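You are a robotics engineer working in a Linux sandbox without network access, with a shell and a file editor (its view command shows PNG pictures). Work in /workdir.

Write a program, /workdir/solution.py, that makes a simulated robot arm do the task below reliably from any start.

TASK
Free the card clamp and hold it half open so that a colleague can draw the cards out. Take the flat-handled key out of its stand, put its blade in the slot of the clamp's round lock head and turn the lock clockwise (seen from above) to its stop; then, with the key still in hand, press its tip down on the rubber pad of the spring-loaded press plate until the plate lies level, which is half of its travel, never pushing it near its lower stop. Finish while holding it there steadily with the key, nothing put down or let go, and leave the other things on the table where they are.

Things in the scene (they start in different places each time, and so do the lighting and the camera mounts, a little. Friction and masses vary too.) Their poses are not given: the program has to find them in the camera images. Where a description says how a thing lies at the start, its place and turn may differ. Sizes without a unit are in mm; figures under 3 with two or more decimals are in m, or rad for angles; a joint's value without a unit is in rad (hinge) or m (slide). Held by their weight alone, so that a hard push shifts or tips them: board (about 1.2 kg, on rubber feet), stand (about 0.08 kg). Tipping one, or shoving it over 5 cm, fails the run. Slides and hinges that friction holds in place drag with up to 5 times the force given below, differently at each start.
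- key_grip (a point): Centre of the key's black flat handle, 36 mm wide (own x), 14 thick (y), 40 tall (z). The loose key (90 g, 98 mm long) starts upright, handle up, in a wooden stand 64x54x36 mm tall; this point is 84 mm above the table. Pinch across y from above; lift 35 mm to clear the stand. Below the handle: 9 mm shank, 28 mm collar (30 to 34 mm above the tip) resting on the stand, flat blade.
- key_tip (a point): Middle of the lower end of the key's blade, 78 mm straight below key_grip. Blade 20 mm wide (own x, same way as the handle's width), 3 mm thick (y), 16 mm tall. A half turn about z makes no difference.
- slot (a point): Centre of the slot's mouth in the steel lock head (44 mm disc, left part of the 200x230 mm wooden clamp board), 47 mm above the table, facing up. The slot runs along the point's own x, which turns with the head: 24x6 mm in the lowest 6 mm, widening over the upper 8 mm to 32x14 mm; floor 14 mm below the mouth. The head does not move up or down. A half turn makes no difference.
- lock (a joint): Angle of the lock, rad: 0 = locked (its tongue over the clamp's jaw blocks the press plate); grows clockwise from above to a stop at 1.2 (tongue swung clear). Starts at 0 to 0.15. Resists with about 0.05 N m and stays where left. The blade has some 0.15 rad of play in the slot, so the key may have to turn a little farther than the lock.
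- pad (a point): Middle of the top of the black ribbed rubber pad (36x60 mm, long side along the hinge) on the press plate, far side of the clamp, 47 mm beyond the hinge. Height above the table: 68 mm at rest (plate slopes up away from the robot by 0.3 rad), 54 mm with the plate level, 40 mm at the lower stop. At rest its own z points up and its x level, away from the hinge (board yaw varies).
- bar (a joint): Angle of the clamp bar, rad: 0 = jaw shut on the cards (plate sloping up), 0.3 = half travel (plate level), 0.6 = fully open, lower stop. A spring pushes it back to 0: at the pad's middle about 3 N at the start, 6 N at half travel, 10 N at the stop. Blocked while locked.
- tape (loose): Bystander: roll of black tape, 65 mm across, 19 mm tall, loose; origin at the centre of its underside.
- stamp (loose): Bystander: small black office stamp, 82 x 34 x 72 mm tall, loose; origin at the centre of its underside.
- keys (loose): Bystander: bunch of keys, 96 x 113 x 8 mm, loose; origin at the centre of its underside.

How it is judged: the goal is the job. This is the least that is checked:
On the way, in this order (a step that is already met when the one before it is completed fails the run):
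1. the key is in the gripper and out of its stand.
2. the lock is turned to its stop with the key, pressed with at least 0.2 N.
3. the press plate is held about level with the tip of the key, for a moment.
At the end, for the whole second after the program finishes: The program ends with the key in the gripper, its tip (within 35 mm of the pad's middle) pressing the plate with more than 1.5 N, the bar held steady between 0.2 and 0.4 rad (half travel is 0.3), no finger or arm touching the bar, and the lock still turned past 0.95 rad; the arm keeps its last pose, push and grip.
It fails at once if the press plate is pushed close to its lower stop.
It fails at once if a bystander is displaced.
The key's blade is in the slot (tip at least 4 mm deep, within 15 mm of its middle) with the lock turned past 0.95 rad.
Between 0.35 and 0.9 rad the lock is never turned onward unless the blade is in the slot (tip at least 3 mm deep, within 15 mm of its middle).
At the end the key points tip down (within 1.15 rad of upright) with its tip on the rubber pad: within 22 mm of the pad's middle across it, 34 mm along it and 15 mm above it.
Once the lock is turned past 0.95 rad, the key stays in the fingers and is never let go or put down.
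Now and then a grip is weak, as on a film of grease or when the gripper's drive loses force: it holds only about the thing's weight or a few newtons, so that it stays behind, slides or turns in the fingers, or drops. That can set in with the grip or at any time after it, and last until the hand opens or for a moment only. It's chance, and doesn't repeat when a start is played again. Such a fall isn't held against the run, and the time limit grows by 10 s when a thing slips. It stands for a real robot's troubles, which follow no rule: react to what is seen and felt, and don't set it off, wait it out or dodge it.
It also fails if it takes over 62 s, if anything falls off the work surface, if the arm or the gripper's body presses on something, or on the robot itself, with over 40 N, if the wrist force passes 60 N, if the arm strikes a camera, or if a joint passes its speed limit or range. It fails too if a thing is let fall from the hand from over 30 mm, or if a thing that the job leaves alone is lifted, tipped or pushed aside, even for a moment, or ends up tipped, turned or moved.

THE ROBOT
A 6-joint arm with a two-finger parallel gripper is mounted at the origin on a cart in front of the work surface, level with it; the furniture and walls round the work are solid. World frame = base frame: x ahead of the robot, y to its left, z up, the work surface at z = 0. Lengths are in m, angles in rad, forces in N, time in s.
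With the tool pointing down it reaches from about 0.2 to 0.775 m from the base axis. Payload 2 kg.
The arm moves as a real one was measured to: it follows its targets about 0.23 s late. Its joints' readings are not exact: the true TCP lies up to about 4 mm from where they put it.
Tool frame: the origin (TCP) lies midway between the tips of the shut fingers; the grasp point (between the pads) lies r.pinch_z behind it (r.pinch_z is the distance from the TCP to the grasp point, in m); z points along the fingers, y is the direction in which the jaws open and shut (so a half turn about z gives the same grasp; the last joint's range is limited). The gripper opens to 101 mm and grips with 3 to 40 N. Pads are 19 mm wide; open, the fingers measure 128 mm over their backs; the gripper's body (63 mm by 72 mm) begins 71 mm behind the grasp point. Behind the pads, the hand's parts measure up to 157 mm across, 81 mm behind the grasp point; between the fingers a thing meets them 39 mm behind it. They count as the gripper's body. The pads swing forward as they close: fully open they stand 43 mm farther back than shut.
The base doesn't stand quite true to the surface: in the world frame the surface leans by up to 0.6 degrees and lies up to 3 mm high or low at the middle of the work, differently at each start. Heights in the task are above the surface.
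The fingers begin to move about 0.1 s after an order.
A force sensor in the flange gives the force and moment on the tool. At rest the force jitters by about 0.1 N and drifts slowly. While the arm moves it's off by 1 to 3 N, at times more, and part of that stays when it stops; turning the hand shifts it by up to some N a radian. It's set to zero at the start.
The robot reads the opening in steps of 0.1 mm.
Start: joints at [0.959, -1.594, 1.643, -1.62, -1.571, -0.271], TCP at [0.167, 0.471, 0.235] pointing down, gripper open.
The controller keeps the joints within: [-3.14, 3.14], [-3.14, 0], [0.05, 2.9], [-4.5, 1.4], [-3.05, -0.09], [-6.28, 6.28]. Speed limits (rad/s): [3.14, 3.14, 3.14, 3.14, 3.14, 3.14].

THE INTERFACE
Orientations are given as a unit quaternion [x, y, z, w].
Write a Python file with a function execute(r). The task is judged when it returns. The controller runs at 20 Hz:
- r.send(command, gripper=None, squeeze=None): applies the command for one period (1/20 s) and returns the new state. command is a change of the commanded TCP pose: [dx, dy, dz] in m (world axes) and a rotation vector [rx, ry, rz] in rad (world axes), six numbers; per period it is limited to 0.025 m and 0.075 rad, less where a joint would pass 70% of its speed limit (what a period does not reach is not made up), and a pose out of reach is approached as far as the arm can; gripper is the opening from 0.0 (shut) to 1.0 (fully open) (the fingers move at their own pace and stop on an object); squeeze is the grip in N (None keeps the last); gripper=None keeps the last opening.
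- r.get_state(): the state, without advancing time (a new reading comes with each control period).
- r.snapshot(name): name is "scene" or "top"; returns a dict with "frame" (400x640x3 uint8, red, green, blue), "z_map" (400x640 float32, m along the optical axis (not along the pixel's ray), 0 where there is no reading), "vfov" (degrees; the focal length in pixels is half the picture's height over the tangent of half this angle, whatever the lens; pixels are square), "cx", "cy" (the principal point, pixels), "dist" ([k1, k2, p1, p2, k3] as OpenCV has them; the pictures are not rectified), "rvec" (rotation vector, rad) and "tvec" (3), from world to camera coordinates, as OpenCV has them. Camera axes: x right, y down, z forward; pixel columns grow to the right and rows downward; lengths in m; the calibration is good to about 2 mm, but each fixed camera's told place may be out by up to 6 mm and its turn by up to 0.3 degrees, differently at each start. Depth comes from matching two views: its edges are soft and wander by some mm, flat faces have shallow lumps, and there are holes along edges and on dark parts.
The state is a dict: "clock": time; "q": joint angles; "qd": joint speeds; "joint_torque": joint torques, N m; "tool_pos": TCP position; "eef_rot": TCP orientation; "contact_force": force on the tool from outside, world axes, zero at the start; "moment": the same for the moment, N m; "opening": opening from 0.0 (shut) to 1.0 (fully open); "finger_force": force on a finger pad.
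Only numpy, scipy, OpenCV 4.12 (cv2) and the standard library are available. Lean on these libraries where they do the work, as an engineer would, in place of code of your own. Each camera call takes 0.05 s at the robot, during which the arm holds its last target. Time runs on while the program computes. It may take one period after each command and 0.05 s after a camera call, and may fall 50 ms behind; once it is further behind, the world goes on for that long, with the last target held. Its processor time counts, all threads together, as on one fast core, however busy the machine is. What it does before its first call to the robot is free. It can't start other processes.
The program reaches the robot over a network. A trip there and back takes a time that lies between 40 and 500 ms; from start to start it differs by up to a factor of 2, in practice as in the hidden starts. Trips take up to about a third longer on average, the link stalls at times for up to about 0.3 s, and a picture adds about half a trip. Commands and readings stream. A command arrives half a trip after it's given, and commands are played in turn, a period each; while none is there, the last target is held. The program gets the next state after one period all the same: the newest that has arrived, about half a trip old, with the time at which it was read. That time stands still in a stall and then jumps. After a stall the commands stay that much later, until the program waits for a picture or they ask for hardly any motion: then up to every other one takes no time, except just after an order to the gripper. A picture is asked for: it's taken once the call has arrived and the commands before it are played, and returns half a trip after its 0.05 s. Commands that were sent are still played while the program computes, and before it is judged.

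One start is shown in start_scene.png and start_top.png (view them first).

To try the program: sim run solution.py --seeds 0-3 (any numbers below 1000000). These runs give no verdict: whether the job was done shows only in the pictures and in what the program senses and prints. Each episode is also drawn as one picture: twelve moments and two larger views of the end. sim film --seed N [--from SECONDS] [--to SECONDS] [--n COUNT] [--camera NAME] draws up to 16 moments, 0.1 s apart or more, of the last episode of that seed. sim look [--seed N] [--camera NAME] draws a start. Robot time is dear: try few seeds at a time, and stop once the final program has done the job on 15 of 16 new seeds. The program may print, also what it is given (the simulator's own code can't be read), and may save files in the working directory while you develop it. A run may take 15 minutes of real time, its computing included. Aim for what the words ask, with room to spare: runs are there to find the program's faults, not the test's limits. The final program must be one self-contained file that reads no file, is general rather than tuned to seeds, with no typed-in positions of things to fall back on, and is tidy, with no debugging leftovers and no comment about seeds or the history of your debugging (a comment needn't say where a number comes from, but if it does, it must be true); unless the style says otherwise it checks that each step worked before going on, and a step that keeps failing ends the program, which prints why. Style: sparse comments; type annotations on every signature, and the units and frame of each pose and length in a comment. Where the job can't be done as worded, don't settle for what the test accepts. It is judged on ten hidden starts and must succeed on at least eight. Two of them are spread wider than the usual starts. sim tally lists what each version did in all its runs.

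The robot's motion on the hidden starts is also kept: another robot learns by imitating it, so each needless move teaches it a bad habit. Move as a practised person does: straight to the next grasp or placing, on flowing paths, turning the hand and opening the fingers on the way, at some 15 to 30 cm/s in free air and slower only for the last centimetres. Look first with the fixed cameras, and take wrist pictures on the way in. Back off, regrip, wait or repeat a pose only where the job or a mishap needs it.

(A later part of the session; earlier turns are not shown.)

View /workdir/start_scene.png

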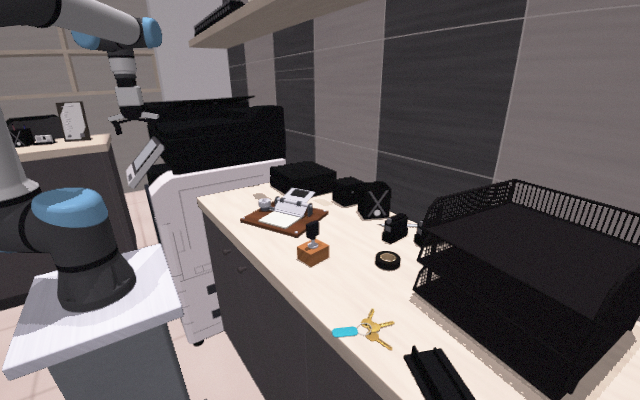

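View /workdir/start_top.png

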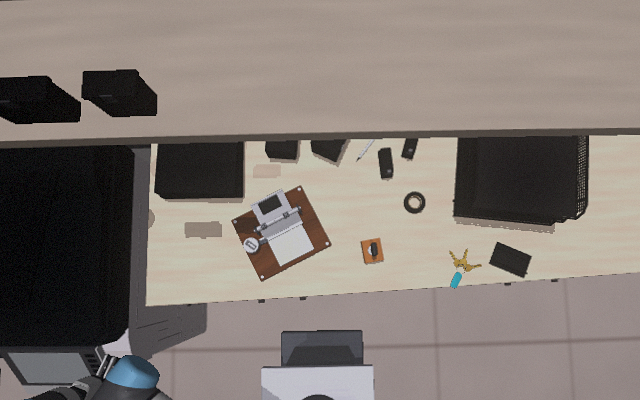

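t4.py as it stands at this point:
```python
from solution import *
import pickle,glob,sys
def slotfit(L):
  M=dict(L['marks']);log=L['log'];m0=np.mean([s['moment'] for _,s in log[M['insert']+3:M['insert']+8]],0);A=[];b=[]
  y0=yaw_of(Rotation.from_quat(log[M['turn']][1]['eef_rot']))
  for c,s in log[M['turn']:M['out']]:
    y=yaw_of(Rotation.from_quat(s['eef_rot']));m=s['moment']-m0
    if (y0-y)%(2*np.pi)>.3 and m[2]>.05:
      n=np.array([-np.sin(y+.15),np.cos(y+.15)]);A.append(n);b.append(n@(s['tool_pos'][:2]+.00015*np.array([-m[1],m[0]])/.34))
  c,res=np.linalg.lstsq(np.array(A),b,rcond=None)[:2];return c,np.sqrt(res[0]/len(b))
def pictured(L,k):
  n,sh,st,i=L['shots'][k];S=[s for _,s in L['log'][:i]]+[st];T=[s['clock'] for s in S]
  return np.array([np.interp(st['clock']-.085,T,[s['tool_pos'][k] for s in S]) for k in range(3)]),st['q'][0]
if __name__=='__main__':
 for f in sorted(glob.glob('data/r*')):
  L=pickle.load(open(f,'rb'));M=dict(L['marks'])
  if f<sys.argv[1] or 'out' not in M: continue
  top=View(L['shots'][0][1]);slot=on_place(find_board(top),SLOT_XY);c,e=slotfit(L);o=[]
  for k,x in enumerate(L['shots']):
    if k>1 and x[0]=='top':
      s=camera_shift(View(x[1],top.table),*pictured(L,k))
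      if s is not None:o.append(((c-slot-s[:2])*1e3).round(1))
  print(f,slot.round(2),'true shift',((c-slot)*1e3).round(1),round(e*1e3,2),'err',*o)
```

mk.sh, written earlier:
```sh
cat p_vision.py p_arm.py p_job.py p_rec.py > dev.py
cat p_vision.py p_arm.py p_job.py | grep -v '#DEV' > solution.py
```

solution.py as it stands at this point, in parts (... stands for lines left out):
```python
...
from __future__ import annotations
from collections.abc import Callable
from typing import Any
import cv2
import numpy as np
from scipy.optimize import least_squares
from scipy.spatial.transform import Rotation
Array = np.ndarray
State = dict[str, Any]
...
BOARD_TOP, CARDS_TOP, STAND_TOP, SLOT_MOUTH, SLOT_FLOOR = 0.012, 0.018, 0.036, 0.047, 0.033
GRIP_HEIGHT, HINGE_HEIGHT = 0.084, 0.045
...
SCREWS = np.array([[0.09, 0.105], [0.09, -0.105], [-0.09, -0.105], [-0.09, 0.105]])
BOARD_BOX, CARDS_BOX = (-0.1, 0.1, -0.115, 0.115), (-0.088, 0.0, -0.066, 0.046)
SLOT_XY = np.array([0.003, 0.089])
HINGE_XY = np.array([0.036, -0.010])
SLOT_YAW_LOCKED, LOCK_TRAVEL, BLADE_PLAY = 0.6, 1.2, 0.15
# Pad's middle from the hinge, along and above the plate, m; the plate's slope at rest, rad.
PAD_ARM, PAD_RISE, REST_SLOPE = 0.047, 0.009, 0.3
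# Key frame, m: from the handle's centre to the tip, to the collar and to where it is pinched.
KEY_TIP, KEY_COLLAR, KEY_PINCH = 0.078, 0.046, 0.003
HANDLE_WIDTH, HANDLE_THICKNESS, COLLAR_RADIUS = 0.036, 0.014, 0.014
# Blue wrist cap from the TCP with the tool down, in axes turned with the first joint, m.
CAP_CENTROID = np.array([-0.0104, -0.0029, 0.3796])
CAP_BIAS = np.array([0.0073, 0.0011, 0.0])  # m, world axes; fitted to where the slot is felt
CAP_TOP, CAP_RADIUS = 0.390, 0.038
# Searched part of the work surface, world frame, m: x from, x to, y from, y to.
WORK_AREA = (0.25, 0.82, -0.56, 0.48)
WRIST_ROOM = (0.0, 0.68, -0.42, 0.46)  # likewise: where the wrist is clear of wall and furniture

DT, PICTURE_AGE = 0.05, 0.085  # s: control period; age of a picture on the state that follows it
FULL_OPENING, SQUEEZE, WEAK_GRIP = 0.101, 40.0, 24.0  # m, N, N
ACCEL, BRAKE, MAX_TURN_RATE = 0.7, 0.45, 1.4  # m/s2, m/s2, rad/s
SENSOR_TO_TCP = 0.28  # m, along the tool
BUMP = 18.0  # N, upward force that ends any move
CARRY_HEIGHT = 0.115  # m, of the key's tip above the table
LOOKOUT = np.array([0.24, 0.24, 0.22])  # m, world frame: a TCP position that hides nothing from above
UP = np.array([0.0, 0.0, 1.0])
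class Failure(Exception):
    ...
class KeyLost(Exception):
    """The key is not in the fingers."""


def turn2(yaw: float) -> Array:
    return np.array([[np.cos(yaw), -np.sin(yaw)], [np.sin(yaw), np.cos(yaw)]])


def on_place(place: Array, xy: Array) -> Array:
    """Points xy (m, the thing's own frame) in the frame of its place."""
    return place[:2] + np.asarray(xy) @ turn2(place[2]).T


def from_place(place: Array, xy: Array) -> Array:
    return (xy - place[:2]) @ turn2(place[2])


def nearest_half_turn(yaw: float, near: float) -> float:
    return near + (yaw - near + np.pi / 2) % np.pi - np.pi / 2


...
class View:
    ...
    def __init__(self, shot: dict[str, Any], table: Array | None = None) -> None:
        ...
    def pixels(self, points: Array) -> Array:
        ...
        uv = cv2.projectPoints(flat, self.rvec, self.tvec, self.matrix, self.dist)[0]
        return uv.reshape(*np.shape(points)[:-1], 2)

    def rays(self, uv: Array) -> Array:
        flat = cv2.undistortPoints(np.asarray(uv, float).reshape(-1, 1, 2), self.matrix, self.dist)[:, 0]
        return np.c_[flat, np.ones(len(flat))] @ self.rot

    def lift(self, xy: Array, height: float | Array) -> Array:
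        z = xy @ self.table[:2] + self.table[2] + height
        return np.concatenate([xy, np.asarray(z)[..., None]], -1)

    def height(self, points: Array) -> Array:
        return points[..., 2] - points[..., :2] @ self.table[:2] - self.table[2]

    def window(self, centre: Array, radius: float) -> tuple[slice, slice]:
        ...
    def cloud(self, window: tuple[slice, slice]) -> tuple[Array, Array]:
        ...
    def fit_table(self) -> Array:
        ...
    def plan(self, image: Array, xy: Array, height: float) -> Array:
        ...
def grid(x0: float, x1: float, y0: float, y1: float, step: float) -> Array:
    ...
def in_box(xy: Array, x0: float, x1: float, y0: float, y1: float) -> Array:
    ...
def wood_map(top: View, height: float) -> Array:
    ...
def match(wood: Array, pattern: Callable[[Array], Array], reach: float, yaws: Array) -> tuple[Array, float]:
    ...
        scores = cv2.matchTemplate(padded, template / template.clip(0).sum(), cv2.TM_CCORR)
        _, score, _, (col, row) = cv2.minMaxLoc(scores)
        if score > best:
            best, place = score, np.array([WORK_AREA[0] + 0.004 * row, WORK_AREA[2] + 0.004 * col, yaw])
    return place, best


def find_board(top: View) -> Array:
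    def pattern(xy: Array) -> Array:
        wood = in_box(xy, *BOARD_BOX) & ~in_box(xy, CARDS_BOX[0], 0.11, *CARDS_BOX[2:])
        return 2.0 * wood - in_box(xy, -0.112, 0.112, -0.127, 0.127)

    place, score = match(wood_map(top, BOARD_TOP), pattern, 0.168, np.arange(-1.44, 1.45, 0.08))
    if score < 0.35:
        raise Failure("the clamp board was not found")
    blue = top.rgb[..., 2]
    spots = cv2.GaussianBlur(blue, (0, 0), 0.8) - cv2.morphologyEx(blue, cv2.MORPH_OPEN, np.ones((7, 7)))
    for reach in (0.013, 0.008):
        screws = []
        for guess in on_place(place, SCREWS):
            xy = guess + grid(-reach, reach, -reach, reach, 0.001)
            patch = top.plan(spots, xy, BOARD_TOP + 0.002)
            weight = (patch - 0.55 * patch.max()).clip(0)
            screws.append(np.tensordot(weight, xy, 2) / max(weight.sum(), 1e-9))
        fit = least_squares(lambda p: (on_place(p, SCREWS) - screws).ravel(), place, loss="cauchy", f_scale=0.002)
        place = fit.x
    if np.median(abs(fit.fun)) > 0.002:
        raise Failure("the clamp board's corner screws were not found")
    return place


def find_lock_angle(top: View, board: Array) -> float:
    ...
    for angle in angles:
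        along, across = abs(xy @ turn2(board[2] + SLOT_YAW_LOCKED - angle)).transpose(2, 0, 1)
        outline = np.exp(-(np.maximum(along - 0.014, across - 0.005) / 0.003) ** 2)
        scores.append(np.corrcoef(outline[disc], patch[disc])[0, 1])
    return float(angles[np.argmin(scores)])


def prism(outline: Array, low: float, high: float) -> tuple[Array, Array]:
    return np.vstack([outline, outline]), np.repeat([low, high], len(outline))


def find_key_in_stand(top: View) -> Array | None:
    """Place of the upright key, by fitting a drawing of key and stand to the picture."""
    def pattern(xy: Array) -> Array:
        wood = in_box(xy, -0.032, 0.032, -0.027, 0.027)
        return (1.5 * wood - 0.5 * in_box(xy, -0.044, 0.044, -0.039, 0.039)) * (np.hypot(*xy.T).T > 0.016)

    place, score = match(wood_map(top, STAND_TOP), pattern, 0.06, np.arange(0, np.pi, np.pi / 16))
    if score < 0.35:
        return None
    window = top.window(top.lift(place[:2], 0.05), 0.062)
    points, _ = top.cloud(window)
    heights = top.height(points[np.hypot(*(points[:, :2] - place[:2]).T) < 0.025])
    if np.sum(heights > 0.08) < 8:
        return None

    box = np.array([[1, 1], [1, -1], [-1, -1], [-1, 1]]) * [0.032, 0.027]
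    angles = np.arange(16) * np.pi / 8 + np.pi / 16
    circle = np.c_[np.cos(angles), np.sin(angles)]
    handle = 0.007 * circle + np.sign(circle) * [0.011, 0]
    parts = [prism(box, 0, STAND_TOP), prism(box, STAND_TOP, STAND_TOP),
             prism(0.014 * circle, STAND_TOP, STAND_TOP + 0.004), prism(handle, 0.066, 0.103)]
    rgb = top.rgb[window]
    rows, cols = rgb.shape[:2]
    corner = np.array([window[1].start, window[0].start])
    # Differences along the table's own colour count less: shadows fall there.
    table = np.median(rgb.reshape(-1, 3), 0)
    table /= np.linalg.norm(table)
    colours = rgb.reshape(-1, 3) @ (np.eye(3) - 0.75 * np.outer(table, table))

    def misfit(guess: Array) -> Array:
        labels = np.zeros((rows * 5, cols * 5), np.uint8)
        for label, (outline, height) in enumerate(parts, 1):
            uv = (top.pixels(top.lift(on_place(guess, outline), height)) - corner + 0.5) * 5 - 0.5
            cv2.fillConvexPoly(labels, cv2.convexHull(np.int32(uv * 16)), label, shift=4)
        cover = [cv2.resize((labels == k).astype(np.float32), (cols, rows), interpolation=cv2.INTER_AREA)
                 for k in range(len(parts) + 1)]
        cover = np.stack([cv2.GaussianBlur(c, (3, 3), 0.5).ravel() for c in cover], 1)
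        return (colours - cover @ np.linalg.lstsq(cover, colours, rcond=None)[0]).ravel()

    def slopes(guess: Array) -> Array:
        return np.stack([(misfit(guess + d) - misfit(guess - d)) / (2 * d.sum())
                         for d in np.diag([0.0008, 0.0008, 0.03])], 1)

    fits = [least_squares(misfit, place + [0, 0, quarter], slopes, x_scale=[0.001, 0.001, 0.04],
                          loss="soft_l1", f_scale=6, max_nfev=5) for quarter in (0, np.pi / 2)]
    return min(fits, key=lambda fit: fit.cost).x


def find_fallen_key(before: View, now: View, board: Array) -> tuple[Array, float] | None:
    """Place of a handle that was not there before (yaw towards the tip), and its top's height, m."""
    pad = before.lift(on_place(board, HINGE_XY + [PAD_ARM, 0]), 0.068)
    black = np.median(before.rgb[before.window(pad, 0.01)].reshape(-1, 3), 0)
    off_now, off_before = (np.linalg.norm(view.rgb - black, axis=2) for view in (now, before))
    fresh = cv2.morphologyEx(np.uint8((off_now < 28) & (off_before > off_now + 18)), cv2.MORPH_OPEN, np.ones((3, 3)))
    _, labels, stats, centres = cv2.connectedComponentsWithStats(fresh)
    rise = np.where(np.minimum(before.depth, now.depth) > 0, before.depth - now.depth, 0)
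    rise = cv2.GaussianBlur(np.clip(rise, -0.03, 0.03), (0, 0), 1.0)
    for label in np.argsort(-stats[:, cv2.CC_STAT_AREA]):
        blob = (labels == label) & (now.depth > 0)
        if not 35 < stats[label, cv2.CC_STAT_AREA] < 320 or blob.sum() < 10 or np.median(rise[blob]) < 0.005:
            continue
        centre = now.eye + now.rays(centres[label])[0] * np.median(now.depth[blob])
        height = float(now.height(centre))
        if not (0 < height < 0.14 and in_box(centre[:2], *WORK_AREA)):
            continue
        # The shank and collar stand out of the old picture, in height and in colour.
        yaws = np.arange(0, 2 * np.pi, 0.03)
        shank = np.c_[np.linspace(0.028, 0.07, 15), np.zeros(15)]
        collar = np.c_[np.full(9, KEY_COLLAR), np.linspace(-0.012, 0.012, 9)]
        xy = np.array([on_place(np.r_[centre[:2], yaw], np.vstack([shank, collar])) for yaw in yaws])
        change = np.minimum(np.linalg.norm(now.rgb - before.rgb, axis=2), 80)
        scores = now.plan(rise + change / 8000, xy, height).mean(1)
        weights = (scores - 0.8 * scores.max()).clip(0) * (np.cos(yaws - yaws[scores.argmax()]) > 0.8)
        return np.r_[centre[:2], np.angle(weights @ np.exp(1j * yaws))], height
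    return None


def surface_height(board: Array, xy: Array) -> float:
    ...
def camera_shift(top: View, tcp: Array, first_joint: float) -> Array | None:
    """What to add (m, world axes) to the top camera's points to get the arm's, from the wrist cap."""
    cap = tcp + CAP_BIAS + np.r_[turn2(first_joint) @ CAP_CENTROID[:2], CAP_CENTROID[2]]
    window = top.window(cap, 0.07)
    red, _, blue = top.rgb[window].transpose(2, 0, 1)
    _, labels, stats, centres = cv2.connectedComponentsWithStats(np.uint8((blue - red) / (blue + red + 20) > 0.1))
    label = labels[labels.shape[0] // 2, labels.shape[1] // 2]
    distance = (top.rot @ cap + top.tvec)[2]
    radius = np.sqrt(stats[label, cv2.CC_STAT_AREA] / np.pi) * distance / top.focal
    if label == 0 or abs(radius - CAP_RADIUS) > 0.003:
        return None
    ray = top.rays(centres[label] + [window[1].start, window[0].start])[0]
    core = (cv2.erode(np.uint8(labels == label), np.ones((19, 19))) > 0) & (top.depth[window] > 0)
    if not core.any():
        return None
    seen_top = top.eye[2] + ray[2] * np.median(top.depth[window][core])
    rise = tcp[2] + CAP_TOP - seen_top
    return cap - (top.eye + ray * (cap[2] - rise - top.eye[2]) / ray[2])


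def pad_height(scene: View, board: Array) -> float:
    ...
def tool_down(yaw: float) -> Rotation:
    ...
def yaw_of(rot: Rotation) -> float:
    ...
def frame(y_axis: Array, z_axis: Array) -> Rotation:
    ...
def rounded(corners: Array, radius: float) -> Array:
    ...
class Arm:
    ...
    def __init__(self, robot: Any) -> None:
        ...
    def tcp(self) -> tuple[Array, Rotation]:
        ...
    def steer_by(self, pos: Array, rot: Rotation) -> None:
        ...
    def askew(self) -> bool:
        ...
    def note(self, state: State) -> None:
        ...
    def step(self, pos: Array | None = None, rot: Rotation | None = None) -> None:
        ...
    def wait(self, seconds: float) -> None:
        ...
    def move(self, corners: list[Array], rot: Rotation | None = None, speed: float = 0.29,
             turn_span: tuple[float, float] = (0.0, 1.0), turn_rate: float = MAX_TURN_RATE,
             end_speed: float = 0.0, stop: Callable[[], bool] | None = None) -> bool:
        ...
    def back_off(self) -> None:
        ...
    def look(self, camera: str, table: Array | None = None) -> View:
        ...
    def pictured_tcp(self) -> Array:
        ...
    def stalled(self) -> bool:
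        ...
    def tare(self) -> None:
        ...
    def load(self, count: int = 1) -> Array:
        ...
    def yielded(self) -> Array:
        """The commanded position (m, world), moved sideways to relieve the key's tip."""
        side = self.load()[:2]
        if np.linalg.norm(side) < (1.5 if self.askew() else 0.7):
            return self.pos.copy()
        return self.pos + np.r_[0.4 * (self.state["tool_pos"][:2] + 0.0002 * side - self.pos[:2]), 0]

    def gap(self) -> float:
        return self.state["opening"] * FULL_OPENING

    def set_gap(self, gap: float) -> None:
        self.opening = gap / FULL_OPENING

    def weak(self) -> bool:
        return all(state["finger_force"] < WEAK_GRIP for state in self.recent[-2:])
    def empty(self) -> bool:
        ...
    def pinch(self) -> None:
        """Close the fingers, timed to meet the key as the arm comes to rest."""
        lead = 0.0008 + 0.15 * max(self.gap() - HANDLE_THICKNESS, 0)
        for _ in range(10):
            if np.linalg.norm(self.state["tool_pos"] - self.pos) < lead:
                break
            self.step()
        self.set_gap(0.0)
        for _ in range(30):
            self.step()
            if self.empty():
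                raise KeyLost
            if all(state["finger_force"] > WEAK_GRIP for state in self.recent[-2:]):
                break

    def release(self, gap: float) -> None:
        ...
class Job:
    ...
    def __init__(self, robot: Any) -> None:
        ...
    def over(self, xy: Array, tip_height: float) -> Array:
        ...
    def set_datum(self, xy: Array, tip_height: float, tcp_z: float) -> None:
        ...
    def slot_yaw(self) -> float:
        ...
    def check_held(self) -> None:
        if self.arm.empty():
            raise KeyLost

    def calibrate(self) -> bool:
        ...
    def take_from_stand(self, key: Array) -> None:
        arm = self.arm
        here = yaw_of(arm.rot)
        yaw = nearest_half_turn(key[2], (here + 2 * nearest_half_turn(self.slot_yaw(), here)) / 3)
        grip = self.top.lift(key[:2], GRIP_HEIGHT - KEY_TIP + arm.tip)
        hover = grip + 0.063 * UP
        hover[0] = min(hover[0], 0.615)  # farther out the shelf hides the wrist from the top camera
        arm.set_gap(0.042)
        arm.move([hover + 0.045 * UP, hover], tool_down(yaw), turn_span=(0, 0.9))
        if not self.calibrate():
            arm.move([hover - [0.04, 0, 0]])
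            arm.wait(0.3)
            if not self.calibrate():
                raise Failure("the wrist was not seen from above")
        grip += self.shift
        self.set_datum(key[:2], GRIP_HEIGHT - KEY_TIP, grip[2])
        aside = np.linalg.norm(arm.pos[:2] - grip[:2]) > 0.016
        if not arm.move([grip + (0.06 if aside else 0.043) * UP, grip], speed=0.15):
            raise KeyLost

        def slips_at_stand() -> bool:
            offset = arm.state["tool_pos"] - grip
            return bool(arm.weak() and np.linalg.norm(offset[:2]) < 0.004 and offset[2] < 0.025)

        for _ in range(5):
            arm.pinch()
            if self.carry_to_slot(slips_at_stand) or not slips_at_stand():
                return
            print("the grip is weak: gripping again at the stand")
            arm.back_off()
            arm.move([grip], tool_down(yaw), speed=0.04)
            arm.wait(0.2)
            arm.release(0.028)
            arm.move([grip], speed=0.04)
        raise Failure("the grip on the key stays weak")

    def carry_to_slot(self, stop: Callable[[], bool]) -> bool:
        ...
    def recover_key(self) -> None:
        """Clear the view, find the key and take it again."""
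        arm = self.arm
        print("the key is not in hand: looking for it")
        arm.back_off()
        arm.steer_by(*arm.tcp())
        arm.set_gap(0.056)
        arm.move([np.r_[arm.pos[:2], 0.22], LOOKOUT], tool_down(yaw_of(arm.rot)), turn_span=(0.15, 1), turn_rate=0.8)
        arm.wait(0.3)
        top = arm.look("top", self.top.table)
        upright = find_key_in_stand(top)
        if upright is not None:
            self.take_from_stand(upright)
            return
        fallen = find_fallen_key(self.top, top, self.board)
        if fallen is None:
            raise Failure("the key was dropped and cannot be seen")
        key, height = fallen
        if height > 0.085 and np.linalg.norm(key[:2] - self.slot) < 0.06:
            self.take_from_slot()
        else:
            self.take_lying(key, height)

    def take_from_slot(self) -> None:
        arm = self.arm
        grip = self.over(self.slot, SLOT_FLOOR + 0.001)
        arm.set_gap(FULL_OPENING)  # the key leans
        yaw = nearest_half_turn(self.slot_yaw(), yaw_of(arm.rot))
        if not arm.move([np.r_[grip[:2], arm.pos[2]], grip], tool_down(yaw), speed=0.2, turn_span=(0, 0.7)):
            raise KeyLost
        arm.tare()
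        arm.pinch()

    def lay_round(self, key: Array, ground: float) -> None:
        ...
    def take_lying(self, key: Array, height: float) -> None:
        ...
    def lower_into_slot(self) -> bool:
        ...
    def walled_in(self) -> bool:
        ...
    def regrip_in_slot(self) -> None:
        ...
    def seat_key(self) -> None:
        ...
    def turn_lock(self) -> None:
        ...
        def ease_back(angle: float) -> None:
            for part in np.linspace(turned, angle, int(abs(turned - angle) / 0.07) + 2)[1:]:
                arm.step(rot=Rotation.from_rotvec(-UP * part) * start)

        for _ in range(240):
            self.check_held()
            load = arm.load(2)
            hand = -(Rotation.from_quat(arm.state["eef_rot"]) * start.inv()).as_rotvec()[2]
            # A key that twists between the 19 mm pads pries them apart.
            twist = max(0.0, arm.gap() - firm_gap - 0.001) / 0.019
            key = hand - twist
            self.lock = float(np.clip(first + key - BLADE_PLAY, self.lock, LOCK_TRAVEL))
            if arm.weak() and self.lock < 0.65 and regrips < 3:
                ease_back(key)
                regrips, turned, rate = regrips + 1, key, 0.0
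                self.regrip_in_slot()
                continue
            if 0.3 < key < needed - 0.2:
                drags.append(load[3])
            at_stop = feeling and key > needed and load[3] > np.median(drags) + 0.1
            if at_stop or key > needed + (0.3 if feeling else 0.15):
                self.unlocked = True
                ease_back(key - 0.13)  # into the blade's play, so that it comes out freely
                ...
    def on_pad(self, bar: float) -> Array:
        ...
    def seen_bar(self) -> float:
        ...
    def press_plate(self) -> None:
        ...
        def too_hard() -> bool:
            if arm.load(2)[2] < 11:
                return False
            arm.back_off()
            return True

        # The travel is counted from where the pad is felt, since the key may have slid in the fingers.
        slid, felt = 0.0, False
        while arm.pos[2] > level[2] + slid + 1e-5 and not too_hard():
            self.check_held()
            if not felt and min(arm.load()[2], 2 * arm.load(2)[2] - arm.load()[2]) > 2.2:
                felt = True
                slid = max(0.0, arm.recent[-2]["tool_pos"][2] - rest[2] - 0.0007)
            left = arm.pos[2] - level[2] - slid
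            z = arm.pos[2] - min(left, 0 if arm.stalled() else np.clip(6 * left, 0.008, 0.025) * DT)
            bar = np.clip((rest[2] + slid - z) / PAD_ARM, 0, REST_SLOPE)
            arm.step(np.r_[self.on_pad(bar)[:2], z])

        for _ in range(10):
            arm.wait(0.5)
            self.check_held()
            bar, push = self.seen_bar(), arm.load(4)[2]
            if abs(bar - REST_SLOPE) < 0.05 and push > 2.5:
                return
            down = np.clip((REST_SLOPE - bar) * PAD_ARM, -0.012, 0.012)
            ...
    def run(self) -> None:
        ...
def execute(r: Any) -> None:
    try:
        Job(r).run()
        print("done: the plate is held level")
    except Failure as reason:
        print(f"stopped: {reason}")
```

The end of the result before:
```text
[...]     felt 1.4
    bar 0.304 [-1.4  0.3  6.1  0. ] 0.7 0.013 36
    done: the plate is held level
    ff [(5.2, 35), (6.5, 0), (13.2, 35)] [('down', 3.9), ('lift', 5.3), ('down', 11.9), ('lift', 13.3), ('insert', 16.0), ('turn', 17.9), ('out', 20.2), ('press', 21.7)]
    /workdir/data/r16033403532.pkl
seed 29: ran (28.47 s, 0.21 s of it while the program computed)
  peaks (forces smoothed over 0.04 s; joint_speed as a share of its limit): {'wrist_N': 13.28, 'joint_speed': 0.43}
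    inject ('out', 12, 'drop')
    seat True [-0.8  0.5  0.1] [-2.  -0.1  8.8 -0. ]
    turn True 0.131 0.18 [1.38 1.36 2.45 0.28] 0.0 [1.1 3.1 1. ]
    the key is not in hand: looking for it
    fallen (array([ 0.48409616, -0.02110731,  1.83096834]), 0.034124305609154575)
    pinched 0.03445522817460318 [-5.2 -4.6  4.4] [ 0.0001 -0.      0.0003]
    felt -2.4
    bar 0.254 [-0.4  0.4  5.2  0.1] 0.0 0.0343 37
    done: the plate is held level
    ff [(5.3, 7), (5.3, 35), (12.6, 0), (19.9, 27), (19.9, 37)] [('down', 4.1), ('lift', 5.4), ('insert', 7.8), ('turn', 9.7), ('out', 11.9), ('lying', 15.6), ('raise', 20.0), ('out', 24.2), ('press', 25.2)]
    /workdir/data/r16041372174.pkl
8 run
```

```bash
cd /workdir; cat > t7.py <<'E'
from solution import *
import pickle,sys
t=[]
for f in sys.argv[1:]:
  L=pickle.load(open(f,'rb'));a=View(L['shots'][0][1]);B=find_board(a);x=[x for x in L['shots'][2:] if x[0]=='top' and x[2]['tool_pos'][0]<.3][0]
  b=View(x[1],a.table);print(find_fallen_key(a,b,B),on_place(B,SLOT_XY));w=a.window(a.lift(on_place(B,SLOT_XY),.05),.13)
  t.append(cv2.resize(np.vstack([b.rgb[w][...,::-1].astype('u1'),cv2.applyColorMap(np.uint8(np.clip((1.4-b.depth[w])*1500,0,255)),cv2.COLORMAP_TURBO)]),(480,960),interpolation=0))
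cv2.imwrite('pics/a.png',np.hstack(t))
E
python3 t7.py data/r15988793105.pkl data/r15999584279.pkl data/r16014035184.pkl
```

View /workdir/pics/a.png

```text
None [0.59285663 0.09966747]
(array([ 0.59816694,  0.05136146, -2.6699296 ]), 0.10553105382136534) [0.58091193 0.03723108]
None [0.46239808 0.2627626 ]
```

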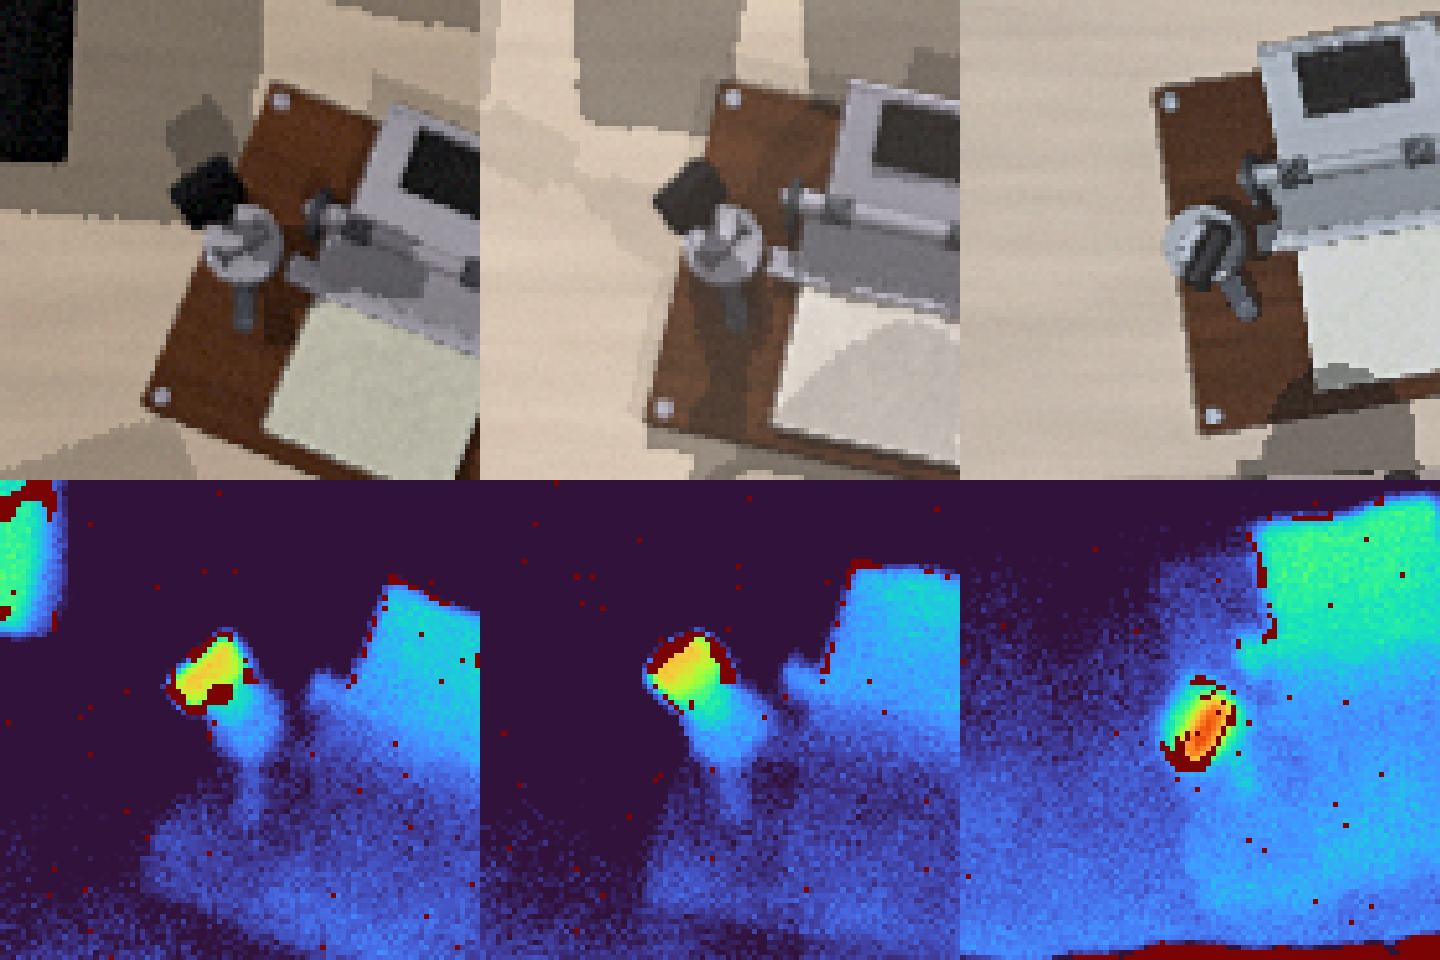

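```bash
cd /workdir; cat > t8.py <<'E'
from solution import *
import pickle,glob
for f in sorted(glob.glob('data/r*')):
  L=pickle.load(open(f,'rb'));X=[x for x in L['shots'][2:] if x[0]=='top' and x[2]['tool_pos'][0]<.3]
  if not X: continue
  a=View(L['shots'][0][1]);B=find_board(a)
  for x in X:
    b=View(x[1],a.table);r=find_fallen_key(a,b,B);print(f[6:12],r and np.r_[r[0],r[1]].round(3),find_key_in_stand(b) is not None,'handle_near' in globals() and handle_near(b,on_place(B,SLOT_XY),.05))
E
python3 t8.py > o1; python3 - <<'E'
def rep(s,a,b):
    assert s.count(a)==1,(s.count(a),a);return s.replace(a,b)
s=open('p_vision.py').read()
s=rep(s,"np.array([0.0073, 0.0011, 0.0])","np.array([0.0086, 0.0014, 0.0])")
s=rep(s,"np.linalg.norm(view.rgb - black, axis=2)","np.linalg.norm((view.rgb - black).clip(0), axis=2)")
s=rep(s,"off_now < 28","off_now < 32")
s=rep(s,'''    window = top.window(top.lift(place[:2], 0.05), 0.062)
    points, _ = top.cloud(window)
    heights = top.height(points[np.hypot(*(points[:, :2] - place[:2]).T) < 0.025])
    if np.sum(heights > 0.08) < 8:
        return None
''','')
s=rep(s,'''    if score < 0.35:
        return None

''','''    if score < 0.35 or not handle_near(top, place[:2], 0.025):
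        return None

    window = top.window(top.lift(place[:2], 0.05), 0.062)
''')
s=rep(s,'''def prism(''','''def handle_near(top: View, xy: Array, radius: float) -> bool:
    """Whether something as tall as a standing key is within a radius (m) of a table position."""
    points, _ = top.cloud(top.window(top.lift(xy, 0.1), radius + 0.01))
    heights = top.height(points[np.linalg.norm(points[:, :2] - xy, axis=1) < radius])
    return bool(np.sum((heights > 0.08) & (heights < 0.15)) >= 8)


def prism(''')
open('p_vision.py','w').write(s)
s=open('p_job.py').read()
a=s.index("        if upright is not None:");b=s.index("    def take_from_slot")
s=s[:a]+'''        if upright is not None:
            self.take_from_stand(upright)
        elif handle_near(top, self.slot, 0.045):
            self.take_from_slot()
        elif (fallen := find_fallen_key(self.top, top, self.board)) is not None:
            print("fallen",fallen) #DEV
            self.take_lying(*fallen)
        else:
            raise Failure("the key was dropped and cannot be seen")

'''+s[b:]
open('p_job.py','w').write(s)
E
sh mk.sh; python3 t8.py > o2; paste o1 o2; python3 - <<'E'
from solution import *
import pickle,glob
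n=[];b=[]
for f in sorted(glob.glob('/workdir/data/r*')):
  L=pickle.load(open(f,'rb'));v=View(L['shots'][0][1]);k=find_key_in_stand(v)
  p,_=v.cloud(v.window(v.lift(k[:2],.1),.035));h=v.height(p[np.linalg.norm(p[:,:2]-k[:2],axis=1)<.025]);n.append(int((h>.08).sum()));b.append(np.r_[find_board(v),k[:2]])
print(sorted(n)[:15],np.min(b,0),np.max(b,0))
E
awk 'length>120' solution.py; wc -l solution.py; sed -n 1,62p solution.py
```

```text
152961 [ 0.483 -0.021 -1.859  0.032] False False	152961 [ 0.482 -0.021 -1.827  0.029] False False
152977 [0.559 0.017 2.45  0.031] False False	152977 [0.557 0.017 2.433 0.031] False False
152991 [0.506 0.    2.088 0.031] False False	152991 [0.505 0.    2.072 0.031] False False
153100 [ 0.524 -0.025 -2.94   0.03 ] False False	153100 [ 0.523 -0.025 -2.941  0.03 ] False False
155893 [ 0.592 -0.053  3.031  0.019] False False	155893 [ 0.592 -0.051  3.08   0.018] False False
156121 [0.516 0.058 1.656 0.031] False False	156121 [0.515 0.059 1.643 0.031] False False
156155 [ 0.508 -0.022  0.726  0.031] False False	156155 [ 0.508 -0.022  0.726  0.031] False False
156156 [ 0.447 -0.071 -0.879  0.014] False False	156156 [ 0.447 -0.071 -0.879  0.014] False False
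156360 [ 0.442  0.19  -1.458  0.031] False False	156360 [ 0.444  0.188 -1.502  0.03 ] False False
156570 [ 0.549 -0.008 -2.674  0.037] False False	156570 [ 0.549 -0.008 -2.673  0.037] False False
157786 [0.529 0.118 1.503 0.045] False False	157786 [0.529 0.119 1.512 0.045] False False
158008 [ 0.418  0.143 -0.788  0.031] False False	158008 [ 0.419  0.141 -0.772  0.031] False False
158113 [ 0.521 -0.004  2.306  0.033] False False	158113 [ 0.521 -0.003  2.302  0.033] False False
158113 [0.487 0.009 0.622 0.032] False False	158113 [0.487 0.009 0.618 0.032] False False
158213 [ 0.534 -0.005 -2.192  0.033] False False	158213 [ 0.534 -0.005 -2.208  0.033] False False
158213 [ 0.482 -0.072  0.755  0.032] False False	158213 [ 0.482 -0.072  0.752  0.032] False False
158468 [ 4.660e-01  1.000e-03 -1.694e+00  2.600e-02] False False	158468 [ 0.464  0.002 -1.658  0.025] False False
159887 None False False	159887 [ 0.609  0.112 -2.572  0.111] False True
159979 None True False	159979 None True False
159995 [ 0.598  0.051 -2.67   0.106] False False	159995 [ 0.598  0.051 -2.68   0.105] False True
160140 None False False	160140 None False True
160259 None True False	160259 None True False
160334 None True False	160334 None True False
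160413 [ 0.484 -0.021  1.831  0.034] False False	160413 [ 0.483 -0.019  1.817  0.033] False False
[35, 39, 40, 41, 41, 42, 42, 42, 42, 44, 44, 44, 45, 45, 47] [ 0.4665999  -0.08159905 -0.61991056  0.41944382 -0.34030795] [ 0.61035274  0.18484094  0.59161738  0.62026814 -0.12294531]
        arm.move([grip + 0.11 * UP, put + 0.11 * UP, put + 0.02 * UP], tool_down(yaw + laid[2] - key[2]), turn_span=(0.2, 0.8))
                 turn_span=(0.25, 0.9), turn_rate=0.8 if arm.askew() else MAX_TURN_RATE, end_speed=0.025, stop=arm.empty)
888 solution.py
"""Unlock the card clamp with its key, then hold the press plate level with the key's tip.

Lengths are in m, angles in rad, forces in N, times in s. "World" is the robot's base frame.
A "place" is [x, y, yaw] on the table, in the world frame as the top camera tells it.
"""
from __future__ import annotations

from collections.abc import Callable
from typing import Any

import cv2
import numpy as np
from scipy.optimize import least_squares
from scipy.spatial.transform import Rotation

Array = np.ndarray
State = dict[str, Any]

# Heights above the table, m.
BOARD_TOP, CARDS_TOP, STAND_TOP, SLOT_MOUTH, SLOT_FLOOR = 0.012, 0.018, 0.036, 0.047, 0.033
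GRIP_HEIGHT, HINGE_HEIGHT = 0.084, 0.045
# Board frame (origin at its middle, x towards the pad, y to the left), m and rad.
SCREWS = np.array([[0.09, 0.105], [0.09, -0.105], [-0.09, -0.105], [-0.09, 0.105]])
BOARD_BOX, CARDS_BOX = (-0.1, 0.1, -0.115, 0.115), (-0.088, 0.0, -0.066, 0.046)
SLOT_XY = np.array([0.003, 0.089])
HINGE_XY = np.array([0.036, -0.010])
SLOT_YAW_LOCKED, LOCK_TRAVEL, BLADE_PLAY = 0.6, 1.2, 0.15
# Pad's middle from the hinge, along and above the plate, m; the plate's slope at rest, rad.
PAD_ARM, PAD_RISE, REST_SLOPE = 0.047, 0.009, 0.3
# Key frame, m: from the handle's centre to the tip, to the collar and to where it is pinched.
KEY_TIP, KEY_COLLAR, KEY_PINCH = 0.078, 0.046, 0.003
HANDLE_WIDTH, HANDLE_THICKNESS, COLLAR_RADIUS = 0.036, 0.014, 0.014
# Blue wrist cap from the TCP with the tool down, in axes turned with the first joint, m.
CAP_CENTROID = np.array([-0.0104, -0.0029, 0.3796])
CAP_BIAS = np.array([0.0086, 0.0014, 0.0])  # m, world axes; fitted to where the slot is felt
CAP_TOP, CAP_RADIUS = 0.390, 0.038
# Searched part of the work surface, world frame, m: x from, x to, y from, y to.
WORK_AREA = (0.25, 0.82, -0.56, 0.48)
WRIST_ROOM = (0.0, 0.68, -0.42, 0.46)  # likewise: where the wrist is clear of wall and furniture

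DT, PICTURE_AGE = 0.05, 0.085  # s: control period; age of a picture on the state that follows it
FULL_OPENING, SQUEEZE, WEAK_GRIP = 0.101, 40.0, 24.0  # m, N, N
ACCEL, BRAKE, MAX_TURN_RATE = 0.7, 0.45, 1.4  # m/s2, m/s2, rad/s
SENSOR_TO_TCP = 0.28  # m, along the tool
BUMP = 18.0  # N, upward force that ends any move
CARRY_HEIGHT = 0.115  # m, of the key's tip above the table
LOOKOUT = np.array([0.24, 0.24, 0.22])  # m, world frame: a TCP position that hides nothing from above
UP = np.array([0.0, 0.0, 1.0])


class Failure(Exception):
    """A step failed for good."""


class KeyLost(Exception):
    """The key is not in the fingers."""


def turn2(yaw: float) -> Array:
    return np.array([[np.cos(yaw), -np.sin(yaw)], [np.sin(yaw), np.cos(yaw)]])
```

```bash
cd /workdir; cat > t9.py <<'E'
from t4 import *
H=[];C=[];none=0;n=0
for f in sorted(glob.glob('data/r*')):
  L=pickle.load(open(f,'rb'));top=View(L['shots'][0][1]);sc=View(L['shots'][1][1]);B=find_board(top);H.append(pad_height(sc,B))
  x=L['shots'][2]
  if x[0]!='top':continue
  v=View(x[1],top.table);p,q=pictured(L,2);n+=1;none+=camera_shift(v,p,q) is None
  def val(P):
    r,_,b=np.median(v.rgb[v.window(P,.008)].reshape(-1,3),0);return (b-r)/(b+r+20)
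  C.append((val(p+[0,0,.38]),val(p+[-.08*np.cos(q),-.08*np.sin(q),.38])))
print(np.sort(H).round(4));print(n,none,np.min(C,0),np.max(C,0))
E
python3 t9.py
```

```text
[0.0642 0.0647 0.0647 0.065  0.0653 0.0653 0.0653 0.0653 0.0658 0.0662
 0.0662 0.0663 0.0663 0.0663 0.0665 0.0665 0.0665 0.0665 0.0666 0.0666
 0.0666 0.0666 0.0668 0.0668 0.0669 0.0671 0.0672 0.0672 0.0672 0.0673
 0.0673 0.0675 0.0675 0.0676 0.0676 0.0677 0.0678 0.0678 0.0679 0.0679
 0.0679 0.0679 0.0679 0.068  0.0681 0.0681 0.0682 0.0686 0.0686 0.0698
 0.0701 0.0708 0.0708]
53 0 [ 0.16483517 -0.01694915] [0.2849162  0.05382436]
```

```bash
cd /workdir; python3 - <<'E'
def rep(s,a,b):
    assert s.count(a)==1,(s.count(a),a);return s.replace(a,b)
s=open('p_vision.py').read()
a=s.index("    _, labels, stats, centres = cv2.connectedComponentsWithStats(np.uint8((blue");b=s.index("    ray = top.rays(centres[label] +")
s=s[:a]+'''    blueness = (blue - red) / (blue + red + 20)
    distance = (top.rot @ cap + top.tvec)[2]
    for threshold in (0.1, 0.14, 0.06, 0.18, 0.03):
        _, labels, stats, centres = cv2.connectedComponentsWithStats(np.uint8(blueness > threshold))
        label = labels[labels.shape[0] // 2, labels.shape[1] // 2]
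        radius = np.sqrt(stats[label, cv2.CC_STAT_AREA] / np.pi) * distance / top.focal
        if label > 0 and abs(radius - CAP_RADIUS) < 0.0025:
            break
    else:
        return None
'''+s[b:]
s=rep(s,"HINGE_XY = np","HINGE_XY = np")
s=rep(s,'''def on_place(place''','''def on_place(place''')
s=rep(s,'''def from_place(place: Array, xy: Array) -> Array:
''','''def from_place(place: Array, xy: Array) -> Array:
    """Points xy (m, the frame of a thing's place) in the thing's own frame."""
''')
s=rep(s,'''def prism(outline: Array, low: float, high: float) -> tuple[Array, Array]:
''','''def prism(outline: Array, low: float, high: float) -> tuple[Array, Array]:
    """Corners of an upright prism: xy (m, own frame) and heights (m, above the table)."""
''')
s=rep(s,'''def find_board(top: View) -> Array:
''','''def find_board(top: View) -> Array:
    """Place of the board: roughly from its wood, then finely from its corner screws."""
''')
s=rep(s,'''height: float | Array) -> Array:
''','''height: float | Array) -> Array:
        """Points at a height (m) above table positions."""
''')
open('p_vision.py','w').write(s)
s=open('p_arm.py').read()
s=rep(s,'''            if all(state["finger_force"] > WEAK_GRIP for state in self.recent[-2:]):
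                break
''','''            forces = [state["finger_force"] for state in self.recent[-6:]]
            if min(forces[-2:]) > WEAK_GRIP or min(forces) > 1:
                break
''')
s=rep(s,'''    def gap(self) -> float:
''','''    def gap(self) -> float:
        """Opening between the pads, m."""
''')
open('p_arm.py','w').write(s)
s=open('p_job.py').read()
s=rep(s,"put + 0.02 * UP], tool_down(yaw + laid[2] - key[2]), turn","put + 0.02 * UP],\n                 tool_down(yaw + laid[2] - key[2]), turn")
s=rep(s,"turn_rate=0.8 if arm.askew() else MAX_TURN_RATE, end_speed","turn_rate=0.8 if arm.askew() else MAX_TURN_RATE,\n                 end_speed")
s=rep(s,'''push > 2.5:
                return''','''push > 2.5:
                print(f"done: the bar is held at {bar:.2f} rad with {push:.1f} N")
                return''')
s=rep(s,'''        print("done: the plate is held level")\n''','')
s=rep(s,'''                self.unlocked = True
''','''                print("the lock is at its stop" if at_stop else "the lock is turned fully, though no stop was felt")
                self.unlocked = True
''')
s=rep(s,'''            if not self.calibrate():
                raise Failure("the wrist was not seen from above")''','''            if not self.calibrate():
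                print("the wrist was not seen from above: going by the camera's told pose")''')
s=rep(s,"            raise KeyLost\n        half =","            raise KeyLost  # look again\n        half =")
open('p_job.py','w').write(s)
E
sh mk.sh; python3 t9.py | tail -1; grep -nE "mark\(|DEV|seed" solution.py; sim run solution.py --seeds 1000-1007 | grep -vE "printed"
```

```text
53 0 [ 0.16483517 -0.01694915] [0.2849162  0.05382436]
seed 1000: ran (16.52 s, 0.15 s of it while the program computed)
  peaks (forces smoothed over 0.04 s; joint_speed as a share of its limit): {'wrist_N': 12.74, 'joint_speed': 0.35}
    the lock is at its stop
    done: the bar is held at 0.26 rad with 6.0 N
seed 1001: ran (16.9 s, 0.13 s of it while the program computed)
  peaks (forces smoothed over 0.04 s; joint_speed as a share of its limit): {'wrist_N': 13.94, 'joint_speed': 0.35}
    the lock is at its stop
    done: the bar is held at 0.31 rad with 6.5 N
seed 1002: ran (16.18 s, 0.16 s of it while the program computed)
  peaks (forces smoothed over 0.04 s; joint_speed as a share of its limit): {'wrist_N': 14.9, 'joint_speed': 0.35}
    the lock is at its stop
    done: the bar is held at 0.25 rad with 6.1 N
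seed 1003: ran (16.58 s, 0.13 s of it while the program computed)
  peaks (forces smoothed over 0.04 s; joint_speed as a share of its limit): {'wrist_N': 14.02, 'joint_speed': 0.38}
    the lock is at its stop
    done: the bar is held at 0.26 rad with 5.8 N
seed 1004: ran (16.24 s, 0.14 s of it while the program computed)
  peaks (forces smoothed over 0.04 s; joint_speed as a share of its limit): {'wrist_N': 15.65, 'joint_speed': 0.35}
    the lock is at its stop
    done: the bar is held at 0.32 rad with 6.7 N
seed 1005: ran (17.24 s, 0.15 s of it while the program computed)
  peaks (forces smoothed over 0.04 s; joint_speed as a share of its limit): {'wrist_N': 16.09, 'joint_speed': 0.35}
    the lock is at its stop
    done: the bar is held at 0.32 rad with 6.9 N
seed 1006: ran (16.87 s, 0.12 s of it while the program computed)
  peaks (forces smoothed over 0.04 s; joint_speed as a share of its limit): {'wrist_N': 15.72, 'joint_speed': 0.35}
    the lock is at its stop
    done: the bar is held at 0.28 rad with 5.8 N
seed 1007: ran (17.98 s, 0.14 s of it while the program computed)
  peaks (forces smoothed over 0.04 s; joint_speed as a share of its limit): {'wrist_N': 17.48, 'joint_speed': 0.35}
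    the lock is at its stop
    done: the bar is held at 0.34 rad with 6.5 N
seed 1000 drawn, picture: /workdir/pics/film_84_1000.png
seed 1001 drawn, picture: /workdir/pics/film_84_1001.png
seed 1002 drawn, picture: /workdir/pics/film_84_1002.png
seed 1003 drawn, picture: /workdir/pics/film_84_1003.png
seed 1004 drawn, picture: /workdir/pics/film_84_1004.png
seed 1005 drawn, picture: /workdir/pics/film_84_1005.png
seed 1006 drawn, picture: /workdir/pics/film_84_1006.png
seed 1007 drawn, picture: /workdir/pics/film_84_1007.png
8 run
```

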